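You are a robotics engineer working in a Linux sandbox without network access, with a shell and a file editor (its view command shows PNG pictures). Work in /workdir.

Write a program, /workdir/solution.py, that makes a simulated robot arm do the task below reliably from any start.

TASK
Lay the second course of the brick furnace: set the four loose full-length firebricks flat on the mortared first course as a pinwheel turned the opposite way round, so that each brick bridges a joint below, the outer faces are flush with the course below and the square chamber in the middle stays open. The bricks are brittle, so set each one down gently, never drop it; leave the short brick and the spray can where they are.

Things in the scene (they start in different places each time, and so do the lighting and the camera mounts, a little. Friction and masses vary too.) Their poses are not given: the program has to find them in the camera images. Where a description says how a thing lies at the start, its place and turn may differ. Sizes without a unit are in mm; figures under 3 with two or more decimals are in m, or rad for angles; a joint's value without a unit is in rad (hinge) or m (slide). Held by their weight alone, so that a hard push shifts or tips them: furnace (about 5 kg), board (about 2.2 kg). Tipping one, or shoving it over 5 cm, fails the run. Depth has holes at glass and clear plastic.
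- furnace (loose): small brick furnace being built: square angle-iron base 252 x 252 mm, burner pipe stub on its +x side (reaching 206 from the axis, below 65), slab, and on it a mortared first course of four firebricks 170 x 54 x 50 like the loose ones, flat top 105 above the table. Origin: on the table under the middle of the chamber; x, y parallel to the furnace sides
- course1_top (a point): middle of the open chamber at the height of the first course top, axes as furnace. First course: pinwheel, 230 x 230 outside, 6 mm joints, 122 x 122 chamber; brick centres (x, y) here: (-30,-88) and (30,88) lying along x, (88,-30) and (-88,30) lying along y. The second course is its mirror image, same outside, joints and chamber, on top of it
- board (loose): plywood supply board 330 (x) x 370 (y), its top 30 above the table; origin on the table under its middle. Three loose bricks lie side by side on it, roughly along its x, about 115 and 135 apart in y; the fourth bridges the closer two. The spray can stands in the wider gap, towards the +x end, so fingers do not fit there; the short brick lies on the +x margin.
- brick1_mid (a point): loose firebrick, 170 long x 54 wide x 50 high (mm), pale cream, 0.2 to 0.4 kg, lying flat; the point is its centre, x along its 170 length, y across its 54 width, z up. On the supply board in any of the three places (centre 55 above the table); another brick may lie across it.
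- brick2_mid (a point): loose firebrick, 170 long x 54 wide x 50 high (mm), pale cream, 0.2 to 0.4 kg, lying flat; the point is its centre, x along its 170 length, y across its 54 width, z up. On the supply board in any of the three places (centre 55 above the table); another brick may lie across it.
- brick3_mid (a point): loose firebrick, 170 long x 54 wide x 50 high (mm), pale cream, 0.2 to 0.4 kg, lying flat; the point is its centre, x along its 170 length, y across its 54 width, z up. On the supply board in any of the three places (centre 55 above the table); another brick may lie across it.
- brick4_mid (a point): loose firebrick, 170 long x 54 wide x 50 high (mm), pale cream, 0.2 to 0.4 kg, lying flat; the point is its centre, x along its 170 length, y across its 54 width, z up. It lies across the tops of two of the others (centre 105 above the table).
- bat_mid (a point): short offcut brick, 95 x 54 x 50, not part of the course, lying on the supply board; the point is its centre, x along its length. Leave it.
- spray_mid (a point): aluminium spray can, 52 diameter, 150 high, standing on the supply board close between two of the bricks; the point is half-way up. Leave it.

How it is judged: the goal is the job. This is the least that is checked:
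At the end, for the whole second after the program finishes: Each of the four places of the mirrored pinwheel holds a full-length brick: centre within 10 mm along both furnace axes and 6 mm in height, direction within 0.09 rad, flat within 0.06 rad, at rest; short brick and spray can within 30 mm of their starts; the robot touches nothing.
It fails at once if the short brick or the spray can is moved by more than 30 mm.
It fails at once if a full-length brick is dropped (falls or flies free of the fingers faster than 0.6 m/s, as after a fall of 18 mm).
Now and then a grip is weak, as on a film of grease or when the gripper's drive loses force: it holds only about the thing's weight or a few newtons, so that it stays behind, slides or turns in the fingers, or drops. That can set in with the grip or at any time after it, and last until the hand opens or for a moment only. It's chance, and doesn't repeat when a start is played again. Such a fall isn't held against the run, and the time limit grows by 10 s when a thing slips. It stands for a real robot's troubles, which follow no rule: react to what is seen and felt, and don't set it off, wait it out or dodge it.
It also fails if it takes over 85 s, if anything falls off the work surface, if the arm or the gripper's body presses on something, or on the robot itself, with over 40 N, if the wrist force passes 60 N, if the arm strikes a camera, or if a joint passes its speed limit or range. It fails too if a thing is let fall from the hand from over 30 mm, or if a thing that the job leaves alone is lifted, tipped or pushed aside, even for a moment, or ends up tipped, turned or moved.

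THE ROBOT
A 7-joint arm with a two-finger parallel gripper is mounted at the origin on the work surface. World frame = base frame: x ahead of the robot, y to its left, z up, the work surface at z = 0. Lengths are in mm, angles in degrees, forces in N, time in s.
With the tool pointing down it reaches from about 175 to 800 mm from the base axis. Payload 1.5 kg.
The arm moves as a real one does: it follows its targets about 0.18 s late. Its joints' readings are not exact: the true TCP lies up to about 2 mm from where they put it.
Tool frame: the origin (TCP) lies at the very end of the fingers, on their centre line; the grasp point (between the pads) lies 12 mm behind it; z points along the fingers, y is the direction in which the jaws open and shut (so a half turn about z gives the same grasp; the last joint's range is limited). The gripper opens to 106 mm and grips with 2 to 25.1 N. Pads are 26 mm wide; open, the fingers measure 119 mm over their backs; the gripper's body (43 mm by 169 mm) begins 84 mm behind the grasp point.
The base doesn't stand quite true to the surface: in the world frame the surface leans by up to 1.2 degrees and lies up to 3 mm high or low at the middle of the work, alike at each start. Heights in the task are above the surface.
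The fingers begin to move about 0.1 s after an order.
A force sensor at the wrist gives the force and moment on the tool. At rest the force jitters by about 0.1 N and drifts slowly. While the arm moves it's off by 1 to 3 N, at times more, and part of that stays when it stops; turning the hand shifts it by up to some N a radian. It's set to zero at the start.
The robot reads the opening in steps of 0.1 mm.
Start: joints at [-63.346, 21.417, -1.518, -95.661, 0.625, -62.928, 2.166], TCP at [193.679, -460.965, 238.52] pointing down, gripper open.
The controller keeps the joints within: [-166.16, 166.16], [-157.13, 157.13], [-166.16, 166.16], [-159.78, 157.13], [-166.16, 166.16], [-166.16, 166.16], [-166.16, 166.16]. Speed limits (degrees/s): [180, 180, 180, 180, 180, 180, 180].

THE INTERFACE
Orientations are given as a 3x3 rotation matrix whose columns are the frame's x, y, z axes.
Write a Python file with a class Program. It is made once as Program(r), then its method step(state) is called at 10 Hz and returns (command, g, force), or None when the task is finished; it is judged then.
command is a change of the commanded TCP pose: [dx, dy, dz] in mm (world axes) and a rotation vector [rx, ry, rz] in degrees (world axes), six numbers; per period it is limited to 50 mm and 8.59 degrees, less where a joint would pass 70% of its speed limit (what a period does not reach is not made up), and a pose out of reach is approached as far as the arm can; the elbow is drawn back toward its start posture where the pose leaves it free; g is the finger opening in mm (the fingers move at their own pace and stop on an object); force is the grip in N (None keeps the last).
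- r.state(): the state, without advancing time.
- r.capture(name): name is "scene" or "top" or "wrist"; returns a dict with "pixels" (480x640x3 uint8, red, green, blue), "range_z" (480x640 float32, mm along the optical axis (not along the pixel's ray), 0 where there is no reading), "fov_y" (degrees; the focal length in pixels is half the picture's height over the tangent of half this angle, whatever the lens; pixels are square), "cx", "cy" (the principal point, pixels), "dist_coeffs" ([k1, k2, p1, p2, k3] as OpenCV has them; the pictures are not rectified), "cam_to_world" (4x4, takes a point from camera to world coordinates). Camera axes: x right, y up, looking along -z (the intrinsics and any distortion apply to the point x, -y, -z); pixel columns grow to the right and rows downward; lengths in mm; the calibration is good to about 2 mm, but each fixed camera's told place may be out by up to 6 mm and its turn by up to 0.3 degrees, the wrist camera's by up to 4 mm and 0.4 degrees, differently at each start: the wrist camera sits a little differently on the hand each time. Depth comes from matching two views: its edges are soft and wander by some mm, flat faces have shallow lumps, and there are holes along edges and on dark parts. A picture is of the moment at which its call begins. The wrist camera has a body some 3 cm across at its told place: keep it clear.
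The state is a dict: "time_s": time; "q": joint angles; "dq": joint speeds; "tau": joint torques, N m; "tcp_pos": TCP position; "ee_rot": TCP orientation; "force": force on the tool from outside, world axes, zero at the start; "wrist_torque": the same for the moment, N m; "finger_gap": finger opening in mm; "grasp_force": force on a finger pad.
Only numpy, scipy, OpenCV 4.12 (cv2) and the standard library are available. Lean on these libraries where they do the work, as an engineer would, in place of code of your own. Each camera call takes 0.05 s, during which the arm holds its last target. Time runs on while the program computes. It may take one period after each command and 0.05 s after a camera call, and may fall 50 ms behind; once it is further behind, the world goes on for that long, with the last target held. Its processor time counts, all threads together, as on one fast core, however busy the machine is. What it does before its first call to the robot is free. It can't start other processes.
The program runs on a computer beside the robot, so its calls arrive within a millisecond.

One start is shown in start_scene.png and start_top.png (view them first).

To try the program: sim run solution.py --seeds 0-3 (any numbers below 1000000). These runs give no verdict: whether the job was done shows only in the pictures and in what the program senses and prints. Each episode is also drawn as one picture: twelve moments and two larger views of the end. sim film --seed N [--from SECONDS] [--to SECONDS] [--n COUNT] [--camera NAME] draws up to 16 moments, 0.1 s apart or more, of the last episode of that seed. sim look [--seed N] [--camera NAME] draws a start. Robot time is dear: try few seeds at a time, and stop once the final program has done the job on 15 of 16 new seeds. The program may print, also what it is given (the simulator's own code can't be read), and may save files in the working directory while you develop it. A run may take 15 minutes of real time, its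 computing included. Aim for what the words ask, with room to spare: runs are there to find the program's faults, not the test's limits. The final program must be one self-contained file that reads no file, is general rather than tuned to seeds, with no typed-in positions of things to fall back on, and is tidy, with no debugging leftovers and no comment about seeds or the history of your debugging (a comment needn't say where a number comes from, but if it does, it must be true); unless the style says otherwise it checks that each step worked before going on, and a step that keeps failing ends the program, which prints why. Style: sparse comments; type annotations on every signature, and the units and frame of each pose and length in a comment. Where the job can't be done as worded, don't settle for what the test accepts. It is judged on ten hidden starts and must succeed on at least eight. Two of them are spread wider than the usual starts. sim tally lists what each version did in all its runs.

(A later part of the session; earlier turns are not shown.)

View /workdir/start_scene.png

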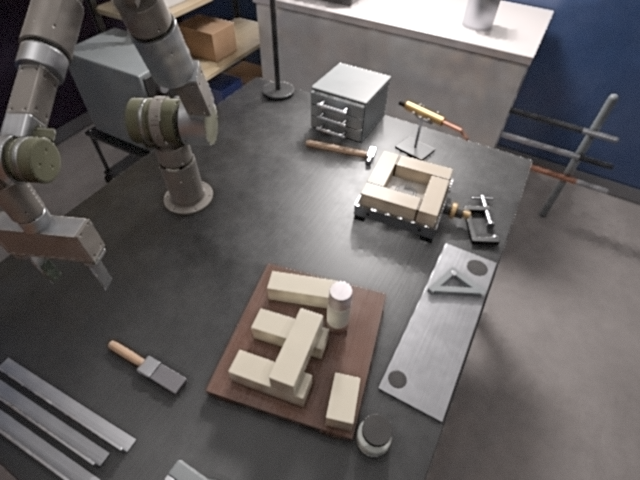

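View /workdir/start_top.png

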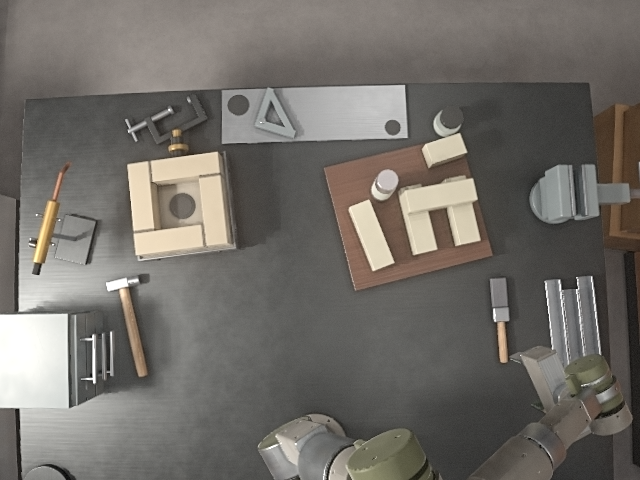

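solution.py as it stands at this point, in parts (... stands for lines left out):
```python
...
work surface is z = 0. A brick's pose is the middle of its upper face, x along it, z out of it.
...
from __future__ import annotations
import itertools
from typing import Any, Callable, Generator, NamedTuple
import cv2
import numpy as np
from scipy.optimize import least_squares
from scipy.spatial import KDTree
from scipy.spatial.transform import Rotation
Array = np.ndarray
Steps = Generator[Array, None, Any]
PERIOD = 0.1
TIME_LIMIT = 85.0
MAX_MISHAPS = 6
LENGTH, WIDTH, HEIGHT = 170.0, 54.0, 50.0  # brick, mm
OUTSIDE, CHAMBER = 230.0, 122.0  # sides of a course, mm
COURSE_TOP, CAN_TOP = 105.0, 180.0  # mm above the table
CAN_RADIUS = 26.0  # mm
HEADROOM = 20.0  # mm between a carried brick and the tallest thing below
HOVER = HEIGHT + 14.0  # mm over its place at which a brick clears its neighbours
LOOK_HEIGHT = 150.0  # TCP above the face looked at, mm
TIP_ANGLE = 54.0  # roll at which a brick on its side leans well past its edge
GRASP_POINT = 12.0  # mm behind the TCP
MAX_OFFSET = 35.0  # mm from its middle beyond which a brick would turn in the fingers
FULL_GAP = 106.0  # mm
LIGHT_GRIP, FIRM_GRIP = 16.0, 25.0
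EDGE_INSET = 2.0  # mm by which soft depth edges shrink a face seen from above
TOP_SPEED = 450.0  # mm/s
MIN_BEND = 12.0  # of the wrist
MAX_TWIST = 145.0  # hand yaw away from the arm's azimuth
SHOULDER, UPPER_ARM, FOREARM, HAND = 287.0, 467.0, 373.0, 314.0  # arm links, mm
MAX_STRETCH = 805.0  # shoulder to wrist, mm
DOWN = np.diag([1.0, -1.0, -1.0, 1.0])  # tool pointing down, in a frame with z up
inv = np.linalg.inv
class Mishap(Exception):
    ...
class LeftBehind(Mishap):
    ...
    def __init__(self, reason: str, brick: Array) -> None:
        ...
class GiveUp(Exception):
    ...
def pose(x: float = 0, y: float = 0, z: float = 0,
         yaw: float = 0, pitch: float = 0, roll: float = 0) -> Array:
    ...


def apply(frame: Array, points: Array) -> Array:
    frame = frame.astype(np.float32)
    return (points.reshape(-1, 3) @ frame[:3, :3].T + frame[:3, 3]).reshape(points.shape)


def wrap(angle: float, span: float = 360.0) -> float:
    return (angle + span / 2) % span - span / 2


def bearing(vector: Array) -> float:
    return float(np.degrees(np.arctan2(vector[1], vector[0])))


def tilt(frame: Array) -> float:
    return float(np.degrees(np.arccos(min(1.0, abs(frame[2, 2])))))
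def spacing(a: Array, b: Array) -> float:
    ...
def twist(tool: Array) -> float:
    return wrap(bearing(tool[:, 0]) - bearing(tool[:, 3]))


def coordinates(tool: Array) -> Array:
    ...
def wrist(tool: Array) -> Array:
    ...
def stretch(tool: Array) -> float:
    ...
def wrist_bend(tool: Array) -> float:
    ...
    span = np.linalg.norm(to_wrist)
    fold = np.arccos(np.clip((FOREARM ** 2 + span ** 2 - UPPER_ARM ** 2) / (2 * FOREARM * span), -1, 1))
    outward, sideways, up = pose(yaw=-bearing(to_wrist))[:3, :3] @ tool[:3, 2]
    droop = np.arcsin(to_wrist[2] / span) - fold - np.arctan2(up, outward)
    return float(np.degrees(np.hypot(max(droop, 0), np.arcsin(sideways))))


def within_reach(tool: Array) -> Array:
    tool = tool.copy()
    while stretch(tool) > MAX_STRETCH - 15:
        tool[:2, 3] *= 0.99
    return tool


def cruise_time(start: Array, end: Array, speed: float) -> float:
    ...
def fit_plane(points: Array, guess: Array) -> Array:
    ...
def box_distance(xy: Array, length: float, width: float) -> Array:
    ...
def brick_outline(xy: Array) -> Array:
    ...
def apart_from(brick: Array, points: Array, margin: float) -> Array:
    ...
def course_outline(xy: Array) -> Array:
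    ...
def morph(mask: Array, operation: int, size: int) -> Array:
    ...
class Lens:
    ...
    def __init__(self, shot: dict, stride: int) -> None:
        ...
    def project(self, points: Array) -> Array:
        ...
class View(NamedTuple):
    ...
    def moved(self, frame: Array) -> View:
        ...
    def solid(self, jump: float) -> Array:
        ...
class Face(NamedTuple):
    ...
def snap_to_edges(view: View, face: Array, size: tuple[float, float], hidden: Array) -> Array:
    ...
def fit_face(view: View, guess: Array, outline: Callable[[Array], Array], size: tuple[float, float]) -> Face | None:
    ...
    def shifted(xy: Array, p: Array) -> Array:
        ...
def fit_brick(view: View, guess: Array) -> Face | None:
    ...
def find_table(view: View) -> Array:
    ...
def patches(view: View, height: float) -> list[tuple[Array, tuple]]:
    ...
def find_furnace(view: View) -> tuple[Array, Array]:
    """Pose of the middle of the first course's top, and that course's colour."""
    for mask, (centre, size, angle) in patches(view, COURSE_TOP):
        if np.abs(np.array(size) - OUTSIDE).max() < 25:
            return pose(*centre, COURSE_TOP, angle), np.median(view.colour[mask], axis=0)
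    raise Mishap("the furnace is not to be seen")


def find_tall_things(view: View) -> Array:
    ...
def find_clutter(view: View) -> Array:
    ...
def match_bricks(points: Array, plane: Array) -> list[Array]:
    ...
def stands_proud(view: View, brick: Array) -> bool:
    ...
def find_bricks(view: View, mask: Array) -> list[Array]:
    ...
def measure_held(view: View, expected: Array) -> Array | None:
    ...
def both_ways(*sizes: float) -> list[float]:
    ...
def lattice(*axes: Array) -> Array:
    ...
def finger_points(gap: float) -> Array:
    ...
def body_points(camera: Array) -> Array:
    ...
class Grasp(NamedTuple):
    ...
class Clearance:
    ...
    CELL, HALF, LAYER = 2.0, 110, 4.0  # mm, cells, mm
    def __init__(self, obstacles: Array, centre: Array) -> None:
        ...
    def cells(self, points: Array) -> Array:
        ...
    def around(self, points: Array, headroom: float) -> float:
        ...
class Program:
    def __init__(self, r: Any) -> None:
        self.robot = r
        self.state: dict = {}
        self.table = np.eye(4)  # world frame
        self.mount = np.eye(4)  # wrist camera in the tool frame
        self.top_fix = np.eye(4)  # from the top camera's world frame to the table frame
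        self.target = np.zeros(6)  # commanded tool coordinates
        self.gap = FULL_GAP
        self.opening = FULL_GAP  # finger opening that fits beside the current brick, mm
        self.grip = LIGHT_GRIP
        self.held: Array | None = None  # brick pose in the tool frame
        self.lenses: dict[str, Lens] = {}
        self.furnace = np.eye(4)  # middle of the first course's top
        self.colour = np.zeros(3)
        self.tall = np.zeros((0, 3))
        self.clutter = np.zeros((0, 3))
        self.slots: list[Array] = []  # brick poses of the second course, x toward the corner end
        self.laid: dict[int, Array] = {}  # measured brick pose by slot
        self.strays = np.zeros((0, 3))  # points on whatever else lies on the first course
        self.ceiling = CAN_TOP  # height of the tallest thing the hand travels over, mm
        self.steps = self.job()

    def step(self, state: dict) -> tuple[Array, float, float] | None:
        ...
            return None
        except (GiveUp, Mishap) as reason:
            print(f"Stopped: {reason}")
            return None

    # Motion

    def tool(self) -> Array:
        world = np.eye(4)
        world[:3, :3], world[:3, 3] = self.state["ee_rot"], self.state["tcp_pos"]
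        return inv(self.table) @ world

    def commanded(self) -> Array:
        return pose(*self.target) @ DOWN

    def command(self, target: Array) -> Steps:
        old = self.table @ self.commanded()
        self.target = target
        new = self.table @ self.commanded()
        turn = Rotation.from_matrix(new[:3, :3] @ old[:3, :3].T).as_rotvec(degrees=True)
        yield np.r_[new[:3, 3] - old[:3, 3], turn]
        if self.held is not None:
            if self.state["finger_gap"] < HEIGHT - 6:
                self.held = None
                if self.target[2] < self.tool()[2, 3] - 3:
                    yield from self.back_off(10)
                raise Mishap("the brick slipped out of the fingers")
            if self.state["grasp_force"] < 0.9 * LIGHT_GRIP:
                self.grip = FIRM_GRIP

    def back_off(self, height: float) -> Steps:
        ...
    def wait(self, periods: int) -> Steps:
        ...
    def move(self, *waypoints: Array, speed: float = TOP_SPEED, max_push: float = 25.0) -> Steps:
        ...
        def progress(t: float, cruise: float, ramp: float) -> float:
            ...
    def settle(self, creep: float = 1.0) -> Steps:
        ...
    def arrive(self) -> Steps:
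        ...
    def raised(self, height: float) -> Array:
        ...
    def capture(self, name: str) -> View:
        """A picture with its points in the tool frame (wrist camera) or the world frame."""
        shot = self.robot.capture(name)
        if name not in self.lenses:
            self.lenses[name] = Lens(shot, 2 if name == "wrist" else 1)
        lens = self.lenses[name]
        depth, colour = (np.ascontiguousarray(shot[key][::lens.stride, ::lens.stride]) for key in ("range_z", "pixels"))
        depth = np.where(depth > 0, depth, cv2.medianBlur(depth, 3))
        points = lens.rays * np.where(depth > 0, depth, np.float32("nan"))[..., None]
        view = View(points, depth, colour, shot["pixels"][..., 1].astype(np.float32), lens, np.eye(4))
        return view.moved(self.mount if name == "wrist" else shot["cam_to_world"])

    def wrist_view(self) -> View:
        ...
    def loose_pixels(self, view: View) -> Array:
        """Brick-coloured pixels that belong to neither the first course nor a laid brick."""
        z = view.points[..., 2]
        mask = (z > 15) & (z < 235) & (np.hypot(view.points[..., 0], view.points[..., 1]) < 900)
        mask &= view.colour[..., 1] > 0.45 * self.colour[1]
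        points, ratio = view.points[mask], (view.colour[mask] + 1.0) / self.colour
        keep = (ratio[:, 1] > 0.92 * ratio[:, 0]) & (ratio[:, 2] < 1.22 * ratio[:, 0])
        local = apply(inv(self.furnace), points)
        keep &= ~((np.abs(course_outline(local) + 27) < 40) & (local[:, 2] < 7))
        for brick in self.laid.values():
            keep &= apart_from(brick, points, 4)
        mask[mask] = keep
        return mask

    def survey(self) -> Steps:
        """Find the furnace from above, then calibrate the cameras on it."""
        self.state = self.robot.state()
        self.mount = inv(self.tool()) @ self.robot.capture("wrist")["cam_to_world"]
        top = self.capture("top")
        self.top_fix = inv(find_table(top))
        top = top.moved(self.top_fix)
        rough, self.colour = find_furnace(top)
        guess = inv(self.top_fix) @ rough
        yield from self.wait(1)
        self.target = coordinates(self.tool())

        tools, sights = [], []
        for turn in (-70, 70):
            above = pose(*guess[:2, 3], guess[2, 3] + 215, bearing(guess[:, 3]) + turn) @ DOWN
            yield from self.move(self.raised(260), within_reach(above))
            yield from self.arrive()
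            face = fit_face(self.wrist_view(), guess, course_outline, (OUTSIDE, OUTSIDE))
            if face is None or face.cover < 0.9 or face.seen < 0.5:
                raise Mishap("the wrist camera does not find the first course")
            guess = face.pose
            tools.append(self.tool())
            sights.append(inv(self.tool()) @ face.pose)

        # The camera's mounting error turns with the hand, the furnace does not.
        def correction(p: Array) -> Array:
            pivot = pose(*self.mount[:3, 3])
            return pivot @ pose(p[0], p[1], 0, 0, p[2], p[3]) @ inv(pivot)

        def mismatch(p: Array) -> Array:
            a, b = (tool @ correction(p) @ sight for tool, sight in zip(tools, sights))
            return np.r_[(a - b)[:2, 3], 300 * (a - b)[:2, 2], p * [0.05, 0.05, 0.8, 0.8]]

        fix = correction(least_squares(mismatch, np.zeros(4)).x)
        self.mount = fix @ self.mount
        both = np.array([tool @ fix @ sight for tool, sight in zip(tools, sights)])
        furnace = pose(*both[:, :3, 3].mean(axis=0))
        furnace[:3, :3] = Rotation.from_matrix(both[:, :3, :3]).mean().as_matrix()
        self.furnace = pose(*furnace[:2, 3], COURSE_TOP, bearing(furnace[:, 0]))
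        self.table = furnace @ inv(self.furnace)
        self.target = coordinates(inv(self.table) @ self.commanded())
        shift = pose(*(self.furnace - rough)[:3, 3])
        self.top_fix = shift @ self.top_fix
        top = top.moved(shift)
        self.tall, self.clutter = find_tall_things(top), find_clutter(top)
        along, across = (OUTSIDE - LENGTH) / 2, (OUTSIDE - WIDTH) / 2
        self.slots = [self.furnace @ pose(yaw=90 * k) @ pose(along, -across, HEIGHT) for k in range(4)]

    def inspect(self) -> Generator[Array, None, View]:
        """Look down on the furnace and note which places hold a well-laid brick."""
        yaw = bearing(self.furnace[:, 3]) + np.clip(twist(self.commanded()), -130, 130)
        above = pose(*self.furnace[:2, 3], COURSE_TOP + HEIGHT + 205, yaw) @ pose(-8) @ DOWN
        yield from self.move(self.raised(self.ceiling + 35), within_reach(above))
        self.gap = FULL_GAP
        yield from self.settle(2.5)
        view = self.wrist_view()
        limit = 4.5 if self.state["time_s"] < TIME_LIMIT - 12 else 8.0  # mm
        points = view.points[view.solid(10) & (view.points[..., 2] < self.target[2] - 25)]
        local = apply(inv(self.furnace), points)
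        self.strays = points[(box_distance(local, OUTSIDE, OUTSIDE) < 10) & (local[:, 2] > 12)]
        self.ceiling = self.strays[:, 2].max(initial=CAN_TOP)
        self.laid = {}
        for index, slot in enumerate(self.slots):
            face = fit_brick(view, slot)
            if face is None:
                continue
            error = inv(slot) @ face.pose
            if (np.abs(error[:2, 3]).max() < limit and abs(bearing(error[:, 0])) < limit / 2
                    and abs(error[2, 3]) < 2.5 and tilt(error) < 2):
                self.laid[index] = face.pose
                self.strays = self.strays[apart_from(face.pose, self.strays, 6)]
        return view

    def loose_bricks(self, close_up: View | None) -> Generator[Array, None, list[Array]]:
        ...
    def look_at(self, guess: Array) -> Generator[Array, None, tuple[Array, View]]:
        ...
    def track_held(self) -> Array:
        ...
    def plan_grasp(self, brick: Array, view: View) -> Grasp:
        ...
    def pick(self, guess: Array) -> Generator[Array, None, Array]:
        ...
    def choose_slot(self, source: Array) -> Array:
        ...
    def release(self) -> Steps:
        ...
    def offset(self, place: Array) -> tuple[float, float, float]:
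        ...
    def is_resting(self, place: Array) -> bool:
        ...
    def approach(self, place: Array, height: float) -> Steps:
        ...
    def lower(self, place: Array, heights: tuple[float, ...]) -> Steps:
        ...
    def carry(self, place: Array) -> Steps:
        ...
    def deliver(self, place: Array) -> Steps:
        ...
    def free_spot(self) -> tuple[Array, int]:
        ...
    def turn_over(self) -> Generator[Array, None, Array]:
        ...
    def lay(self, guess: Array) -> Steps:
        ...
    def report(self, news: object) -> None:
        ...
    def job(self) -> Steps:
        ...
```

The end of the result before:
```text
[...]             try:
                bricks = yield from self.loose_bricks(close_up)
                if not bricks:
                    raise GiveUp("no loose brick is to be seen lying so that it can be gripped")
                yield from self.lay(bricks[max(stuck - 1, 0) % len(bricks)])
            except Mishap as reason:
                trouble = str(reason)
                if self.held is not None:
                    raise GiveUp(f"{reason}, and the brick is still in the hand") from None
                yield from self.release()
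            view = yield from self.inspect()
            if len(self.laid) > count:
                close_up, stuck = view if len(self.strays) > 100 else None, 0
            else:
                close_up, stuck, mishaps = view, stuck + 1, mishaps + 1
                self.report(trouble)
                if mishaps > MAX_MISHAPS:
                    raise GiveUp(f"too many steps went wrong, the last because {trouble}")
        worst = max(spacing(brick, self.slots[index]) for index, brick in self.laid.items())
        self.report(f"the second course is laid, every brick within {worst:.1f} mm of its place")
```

```bash
cd /workdir; python3 - <<'E'
s=open('solution.py').read()
def rep(a,b):
    global s
    assert a in s,a
    s=s.replace(a,b)
rep("""def wrap(angle: float, span: float = 360.0) -> float:
    return (angle + span / 2) % span - span / 2


""","")
rep("""    return wrap(bearing(tool[:, 0]) - bearing(tool[:, 3]))""",'''    """Yaw of a pose against the direction in which it lies from the base."""
    return (bearing(tool[:, 0]) - bearing(tool[:, 3]) + 180) % 360 - 180''')
rep("(np.abs(course_outline(local) + 27) < 40)","(course_outline(local) < 13)")
rep("""def within_reach(tool: Array) -> Array:
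""",'''def within_reach(tool: Array) -> Array:
    """The tool pose, drawn toward the base until the arm reaches it with ease."""
''')
rep("""            face = fit_face(self.wrist_view(), guess, course_outline, (OUTSIDE, OUTSIDE))
            if face is None or face.cover < 0.9 or face.seen < 0.5:
                raise Mishap("the wrist camera does not find the first course")
            guess = face.pose
            tools.append(self.tool())
            sights.append(inv(self.tool()) @ face.pose)
""","""            guess = self.measure_furnace(guess)
            tools.append(self.tool())
            sights.append(inv(self.tool()) @ guess)
""")
rep("""    def survey(self) -> Steps:
        \"\"\"Find the furnace from above, then calibrate the cameras on it.\"\"\"
""",'''    def measure_furnace(self, guess: Array) -> Array:
        """Pose of the middle of the first course's top, from the wrist camera."""
        for _ in range(3):
            face = fit_face(self.wrist_view(), guess, course_outline, (OUTSIDE, OUTSIDE))
            if face is not None:
                guess = face.pose
                if face.cover > 0.97 and face.seen > 0.5:
                    return guess
        raise GiveUp("the wrist camera does not find the first course")

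    def survey(self) -> Steps:
        """Find the furnace and calibrate the cameras on it; until then, tool poses are in the world frame."""
''')
rep('raise Mishap("the furnace is not to be seen")','raise GiveUp("the furnace is not to be seen")')
rep("""        self.gap = FULL_GAP
        self.opening""","""        self.gap = FULL_GAP  # commanded finger opening, mm
        self.opening""")
rep("""        self.colour = np.zeros(3)
        self.tall = np.zeros((0, 3))
        self.clutter = np.zeros((0, 3))
""","""        self.colour = np.zeros(3)  # of the first course in the top camera
        self.tall = np.zeros((0, 3))  # points on the spray can and other tall things, mm
        self.clutter = np.zeros((0, 3))  # points on everything on the table at the start, mm
""")
rep("self.table = np.eye(4)  # world frame","self.table = np.eye(4)  # pose of the table frame in the world frame")
rep("""    def command(self, target: Array) -> Steps:
""",'''    def command(self, target: Array) -> Steps:
        """Order new tool coordinates for one period, and feel for a weakening or lost grip."""
''')
rep("""    def tool(self) -> Array:
""",'''    def tool(self) -> Array:
        """Measured tool pose."""
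''')
rep("""        depth, colour = (np.ascontiguousarray(shot[key][::lens.stride, ::lens.stride]) for key in ("range_z", "pixels"))
""","""        depth, colour = (shot[key][::lens.stride, ::lens.stride].copy() for key in ("range_z", "pixels"))
""")
open('solution.py','w').write(s)
E
python3 -m pyflakes solution.py 2>&1 | head; awk 'length>120{print NR}' solution.py; wc -l solution.py; rm -rf data/r*; sim run solution.py --seeds 100-107
```

```text
1012 solution.py
seed 100: ran (57.8 s)
  peaks (forces smoothed over 0.04 s; joint_speed as a share of its limit): {'wrist_N': 4.89, 'joint_speed': 0.48}
  printed:
    56.5 s: the second course is laid, every brick within 1.4 mm of its place
seed 101: ran (54.2 s)
  peaks (forces smoothed over 0.04 s; joint_speed as a share of its limit): {'wrist_N': 5.32, 'joint_speed': 0.52}
  printed:
    52.9 s: the second course is laid, every brick within 1.6 mm of its place
seed 102: ran (62.91 s, 0.06 s of it while the program computed)
  peaks (forces smoothed over 0.04 s; joint_speed as a share of its limit): {'wrist_N': 4.78, 'joint_speed': 0.42}
  printed:
    12.4 s: the grip is too weak to lift the brick
    61.6 s: the second course is laid, every brick within 1.8 mm of its place
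seed 103: ran (53.5 s)
  peaks (forces smoothed over 0.04 s; joint_speed as a share of its limit): {'wrist_N': 8.02, 'joint_speed': 0.56}
  printed:
    52.1 s: the second course is laid, every brick within 1.3 mm of its place
seed 104: ran (55.38 s, 0.17 s of it while the program computed)
  peaks (forces smoothed over 0.04 s; joint_speed as a share of its limit): {'wrist_N': 4.55, 'joint_speed': 0.42}
  printed:
    54.0 s: the second course is laid, every brick within 1.1 mm of its place
seed 105: ran (56.55 s, 0.05 s of it while the program computed)
  peaks (forces smoothed over 0.04 s; joint_speed as a share of its limit): {'wrist_N': 6.73, 'joint_speed': 0.56}
  printed:
    55.2 s: the second course is laid, every brick within 3.0 mm of its place
seed 106: ran (64.05 s)
  peaks (forces smoothed over 0.04 s; joint_speed as a share of its limit): {'wrist_N': 4.91, 'joint_speed': 0.43}
  printed:
    38.2 s: the grip is too weak to lift the brick
    62.7 s: the second course is laid, every brick within 1.1 mm of its place
seed 107: ran (56.1 s)
  peaks (forces smoothed over 0.04 s; joint_speed as a share of its limit): {'wrist_N': 6.13, 'joint_speed': 0.53}
  printed:
    54.8 s: the second course is laid, every brick within 1.6 mm of its place
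seed 100 drawn, picture: /workdir/pics/film_65_100.png
seed 101 drawn, picture: /workdir/pics/film_65_101.png
seed 102 drawn, picture: /workdir/pics/film_65_102.png
seed 103 drawn, picture: /workdir/pics/film_65_103.png
seed 104 drawn, picture: /workdir/pics/film_65_104.png
seed 105 drawn, picture: /workdir/pics/film_65_105.png
seed 106 drawn, picture: /workdir/pics/film_65_106.png
seed 107 drawn, picture: /workdir/pics/film_65_107.png
8 run
```

```bash
cd /workdir; sim run solution.py --seeds 108-115 | grep -v drawn,; python3 - <<'E'
import cv2,glob,numpy as np
ims=[cv2.resize(cv2.imread(glob.glob(f'pics/film_*_{s}.png')[0])[675:],(960,360),interpolation=cv2.INTER_AREA) for s in range(100,116)]
for k in (0,1):
    m=ims[8*k:8*k+8]; cv2.imwrite('ab'[k]+'.png',np.vstack([np.hstack(m[i:i+2]) for i in range(0,8,2)]))
E
sim tally | tail -8
```

View /workdir/a.png

View /workdir/b.png

```text
seed 108: ran (55.4 s)
  peaks (forces smoothed over 0.04 s; joint_speed as a share of its limit): {'wrist_N': 4.66, 'joint_speed': 0.42}
  printed:
    54.0 s: the second course is laid, every brick within 0.8 mm of its place
seed 109: ran (54.8 s)
  peaks (forces smoothed over 0.04 s; joint_speed as a share of its limit): {'wrist_N': 6.75, 'joint_speed': 0.52}
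  printed:
    53.5 s: the second course is laid, every brick within 0.8 mm of its place
seed 110: ran (56.24 s, 0.24 s of it while the program computed)
  peaks (forces smoothed over 0.04 s; joint_speed as a share of its limit): {'wrist_N': 4.75, 'joint_speed': 0.5}
  printed:
    54.9 s: the second course is laid, every brick within 1.7 mm of its place
seed 111: ran (58.5 s)
  peaks (forces smoothed over 0.04 s; joint_speed as a share of its limit): {'wrist_N': 6.52, 'joint_speed': 0.54}
  printed:
    57.1 s: the second course is laid, every brick within 1.9 mm of its place
seed 112: ran (58.98 s, 0.12 s of it while the program computed)
  peaks (forces smoothed over 0.04 s; joint_speed as a share of its limit): {'wrist_N': 5.27, 'joint_speed': 0.46}
  printed:
    34.2 s: the grip is too weak to lift the brick
    57.6 s: the second course is laid, every brick within 1.6 mm of its place
seed 113: ran (56.2 s)
  peaks (forces smoothed over 0.04 s; joint_speed as a share of its limit): {'wrist_N': 6.85, 'joint_speed': 0.54}
  printed:
    54.9 s: the second course is laid, every brick within 2.4 mm of its place
seed 114: ran (56.6 s)
  peaks (forces smoothed over 0.04 s; joint_speed as a share of its limit): {'wrist_N': 4.17, 'joint_speed': 0.52}
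  printed:
    55.2 s: the second course is laid, every brick within 1.2 mm of its place
seed 115: ran (54.4 s)
  peaks (forces smoothed over 0.04 s; joint_speed as a share of its limit): {'wrist_N': 4.88, 'joint_speed': 0.54}
  printed:
    53.0 s: the second course is laid, every brick within 2.3 mm of its place
8 run
version 10, dev/t.py: 1 runs, on seeds 17; peak wrist force 4 N, highest fall 1 mm, largest shift of a thing to be left alone 0 mm
version 11, dev/t.py: 2 runs, on seeds 15-16; peak wrist force 6 N, highest fall 128 mm, largest shift of a thing to be left alone 2 mm
version 12, dev/t.py: 8 runs, on seeds 18-25; peak wrist force 44 N, highest fall 117 mm, largest shift of a thing to be left alone 0 mm
version 13, dev/t.py: 3 runs, on seeds 26-28; peak wrist force 20 N, highest fall 10 mm, largest shift of a thing to be left alone 1 mm
version 14, dev/t.py: 4 runs, on seeds 26-28; peak wrist force 30 N, highest fall 17 mm, largest shift of a thing to be left alone 0 mm
version 15, dev/t.py: 2 runs, on seeds 27-28; peak wrist force 20 N, highest fall 28 mm, largest shift of a thing to be left alone 0 mm
version 16, dev/t.py: 6 runs, on seeds 30-35; peak wrist force 6 N, highest fall 0 mm, largest shift of a thing to be left alone 0 mm
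version 17, solution.py as it stands: 16 runs, on seeds 100-115; peak wrist force 8 N, highest fall 0 mm, largest shift of a thing to be left alone 0 mm
```

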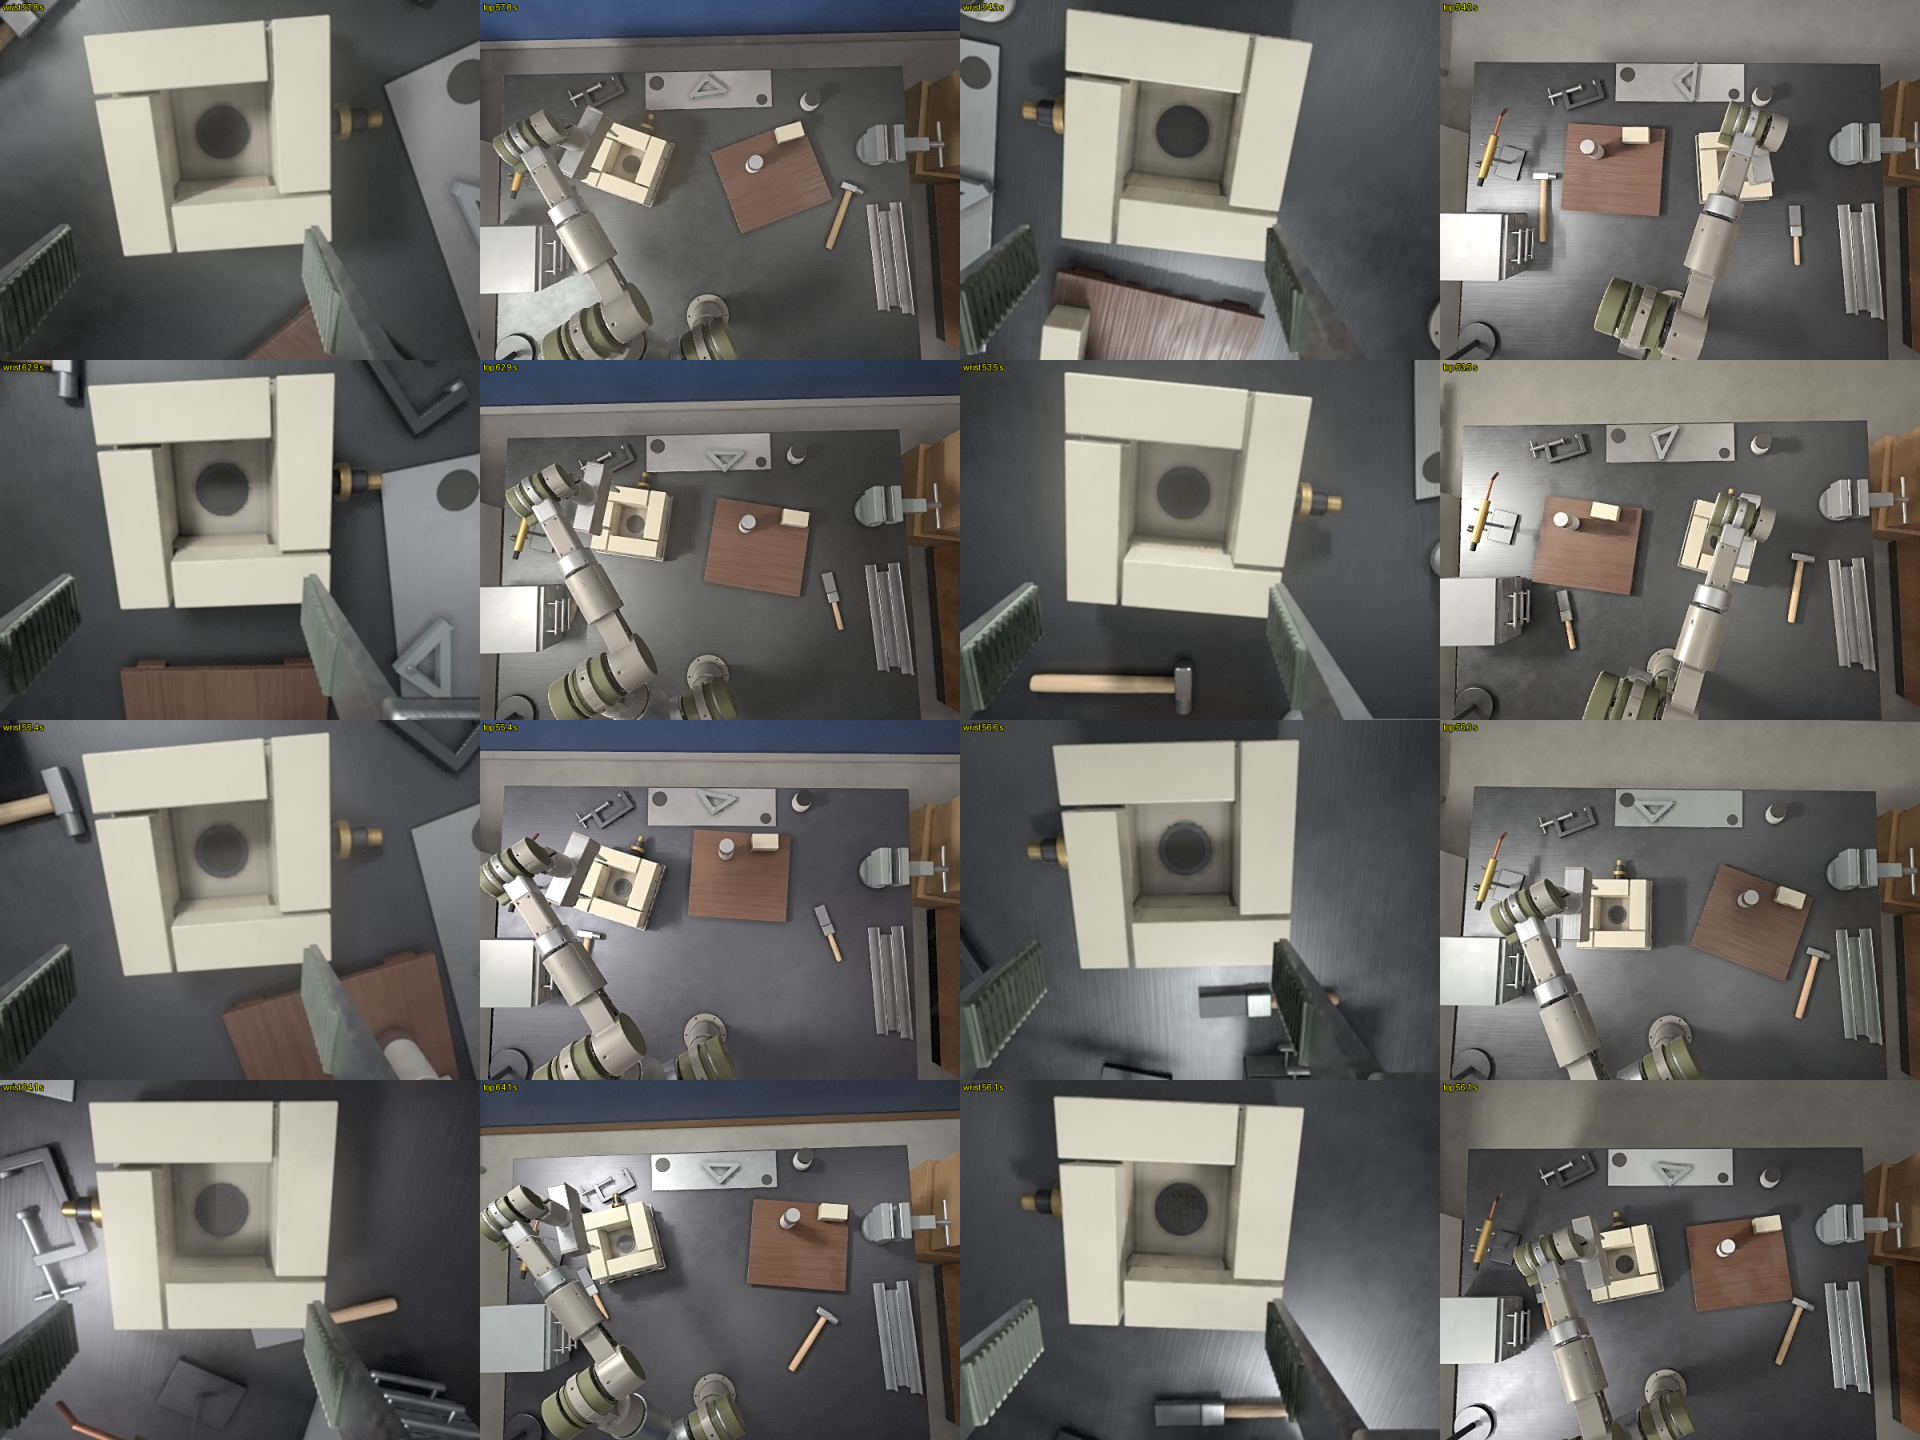

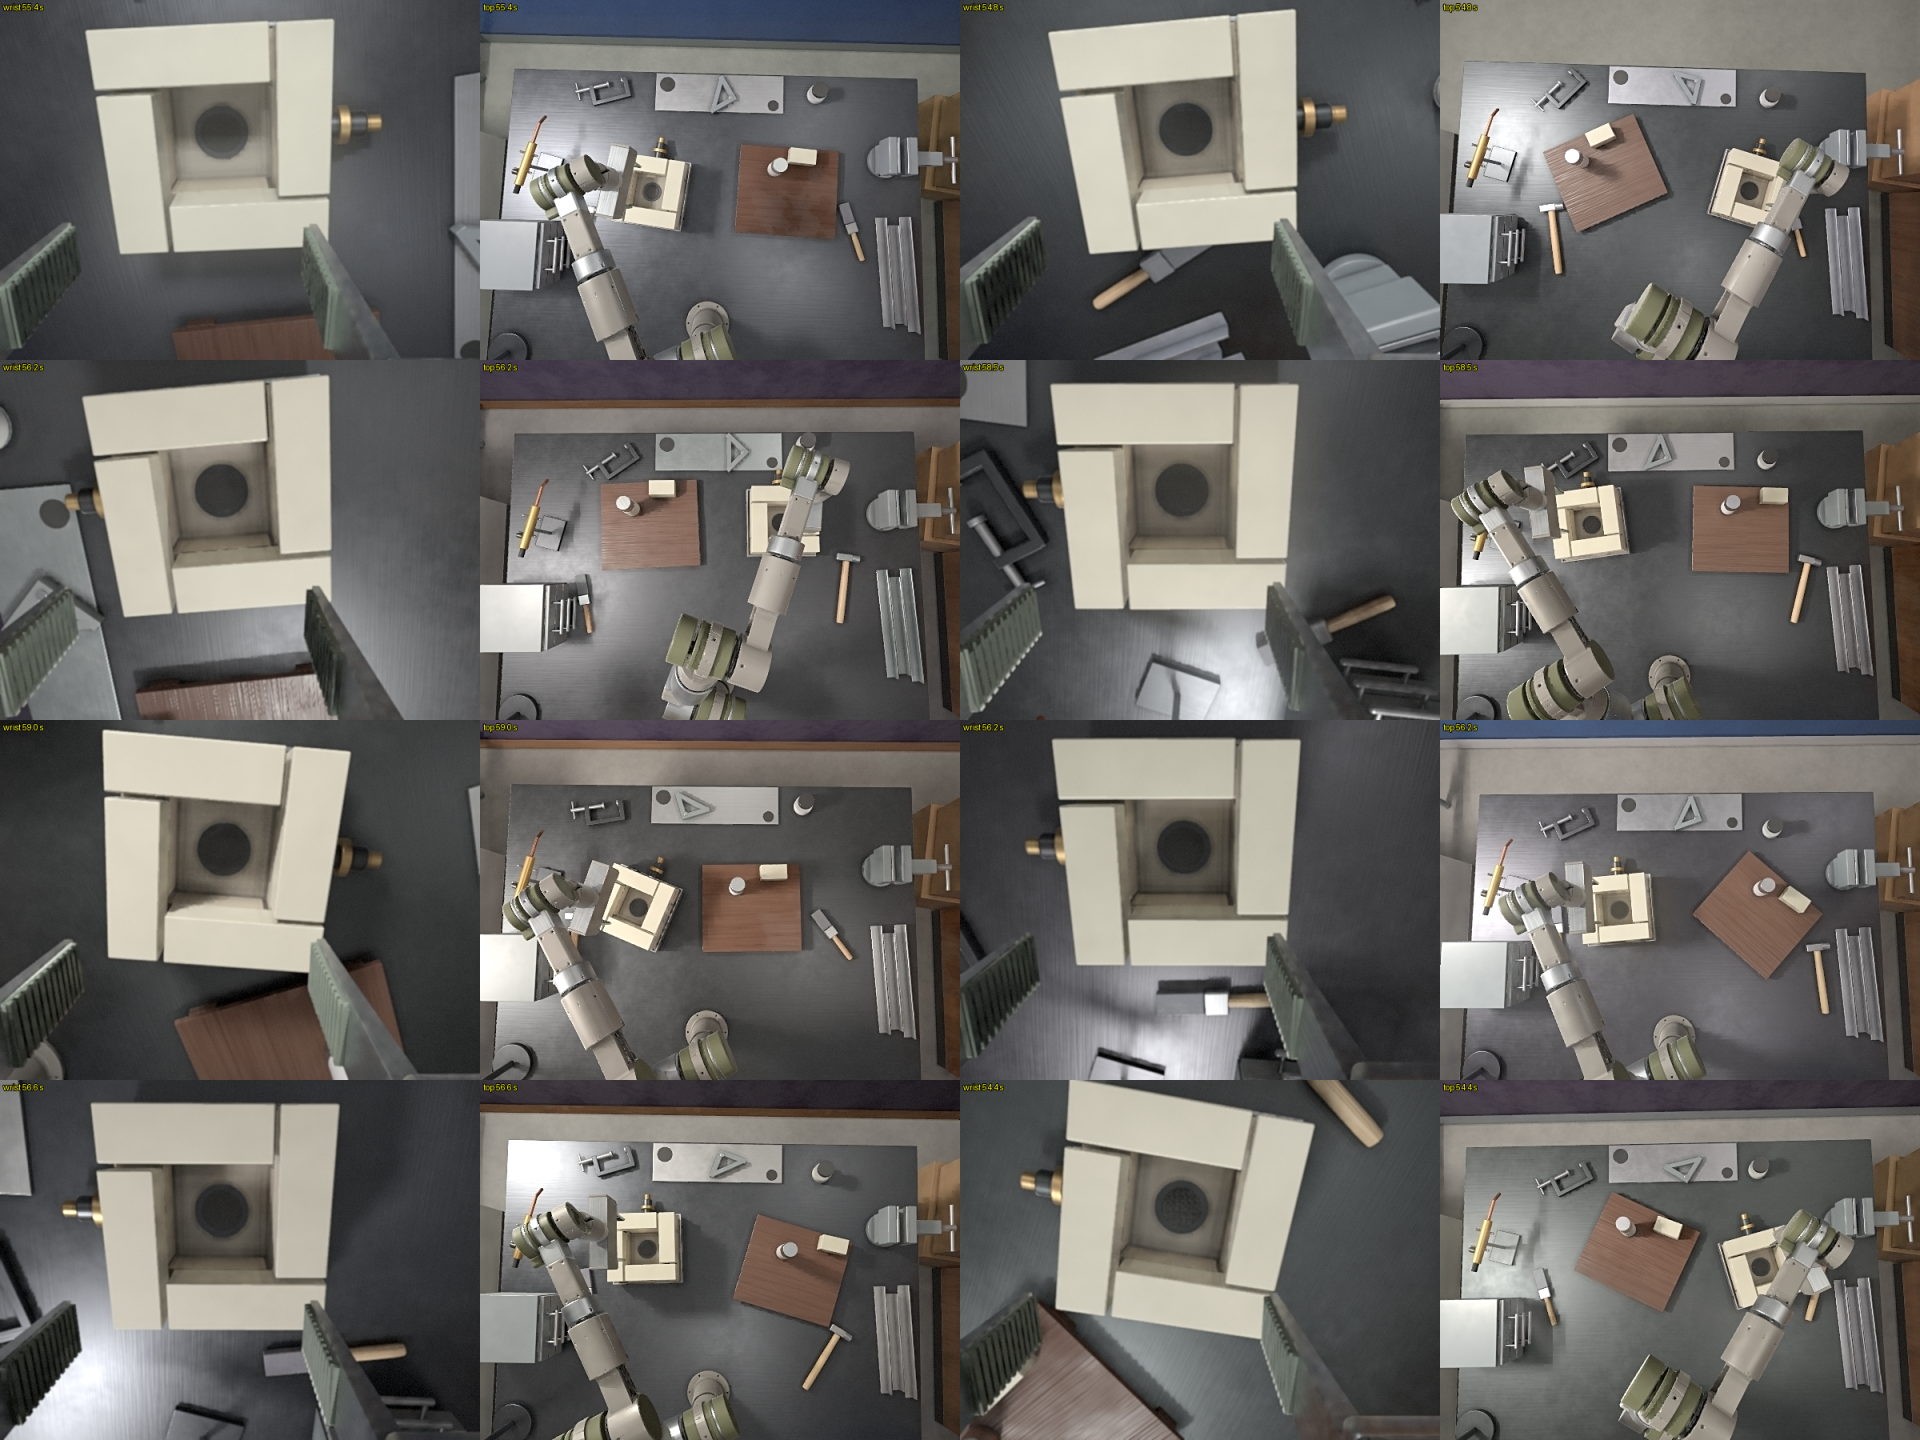

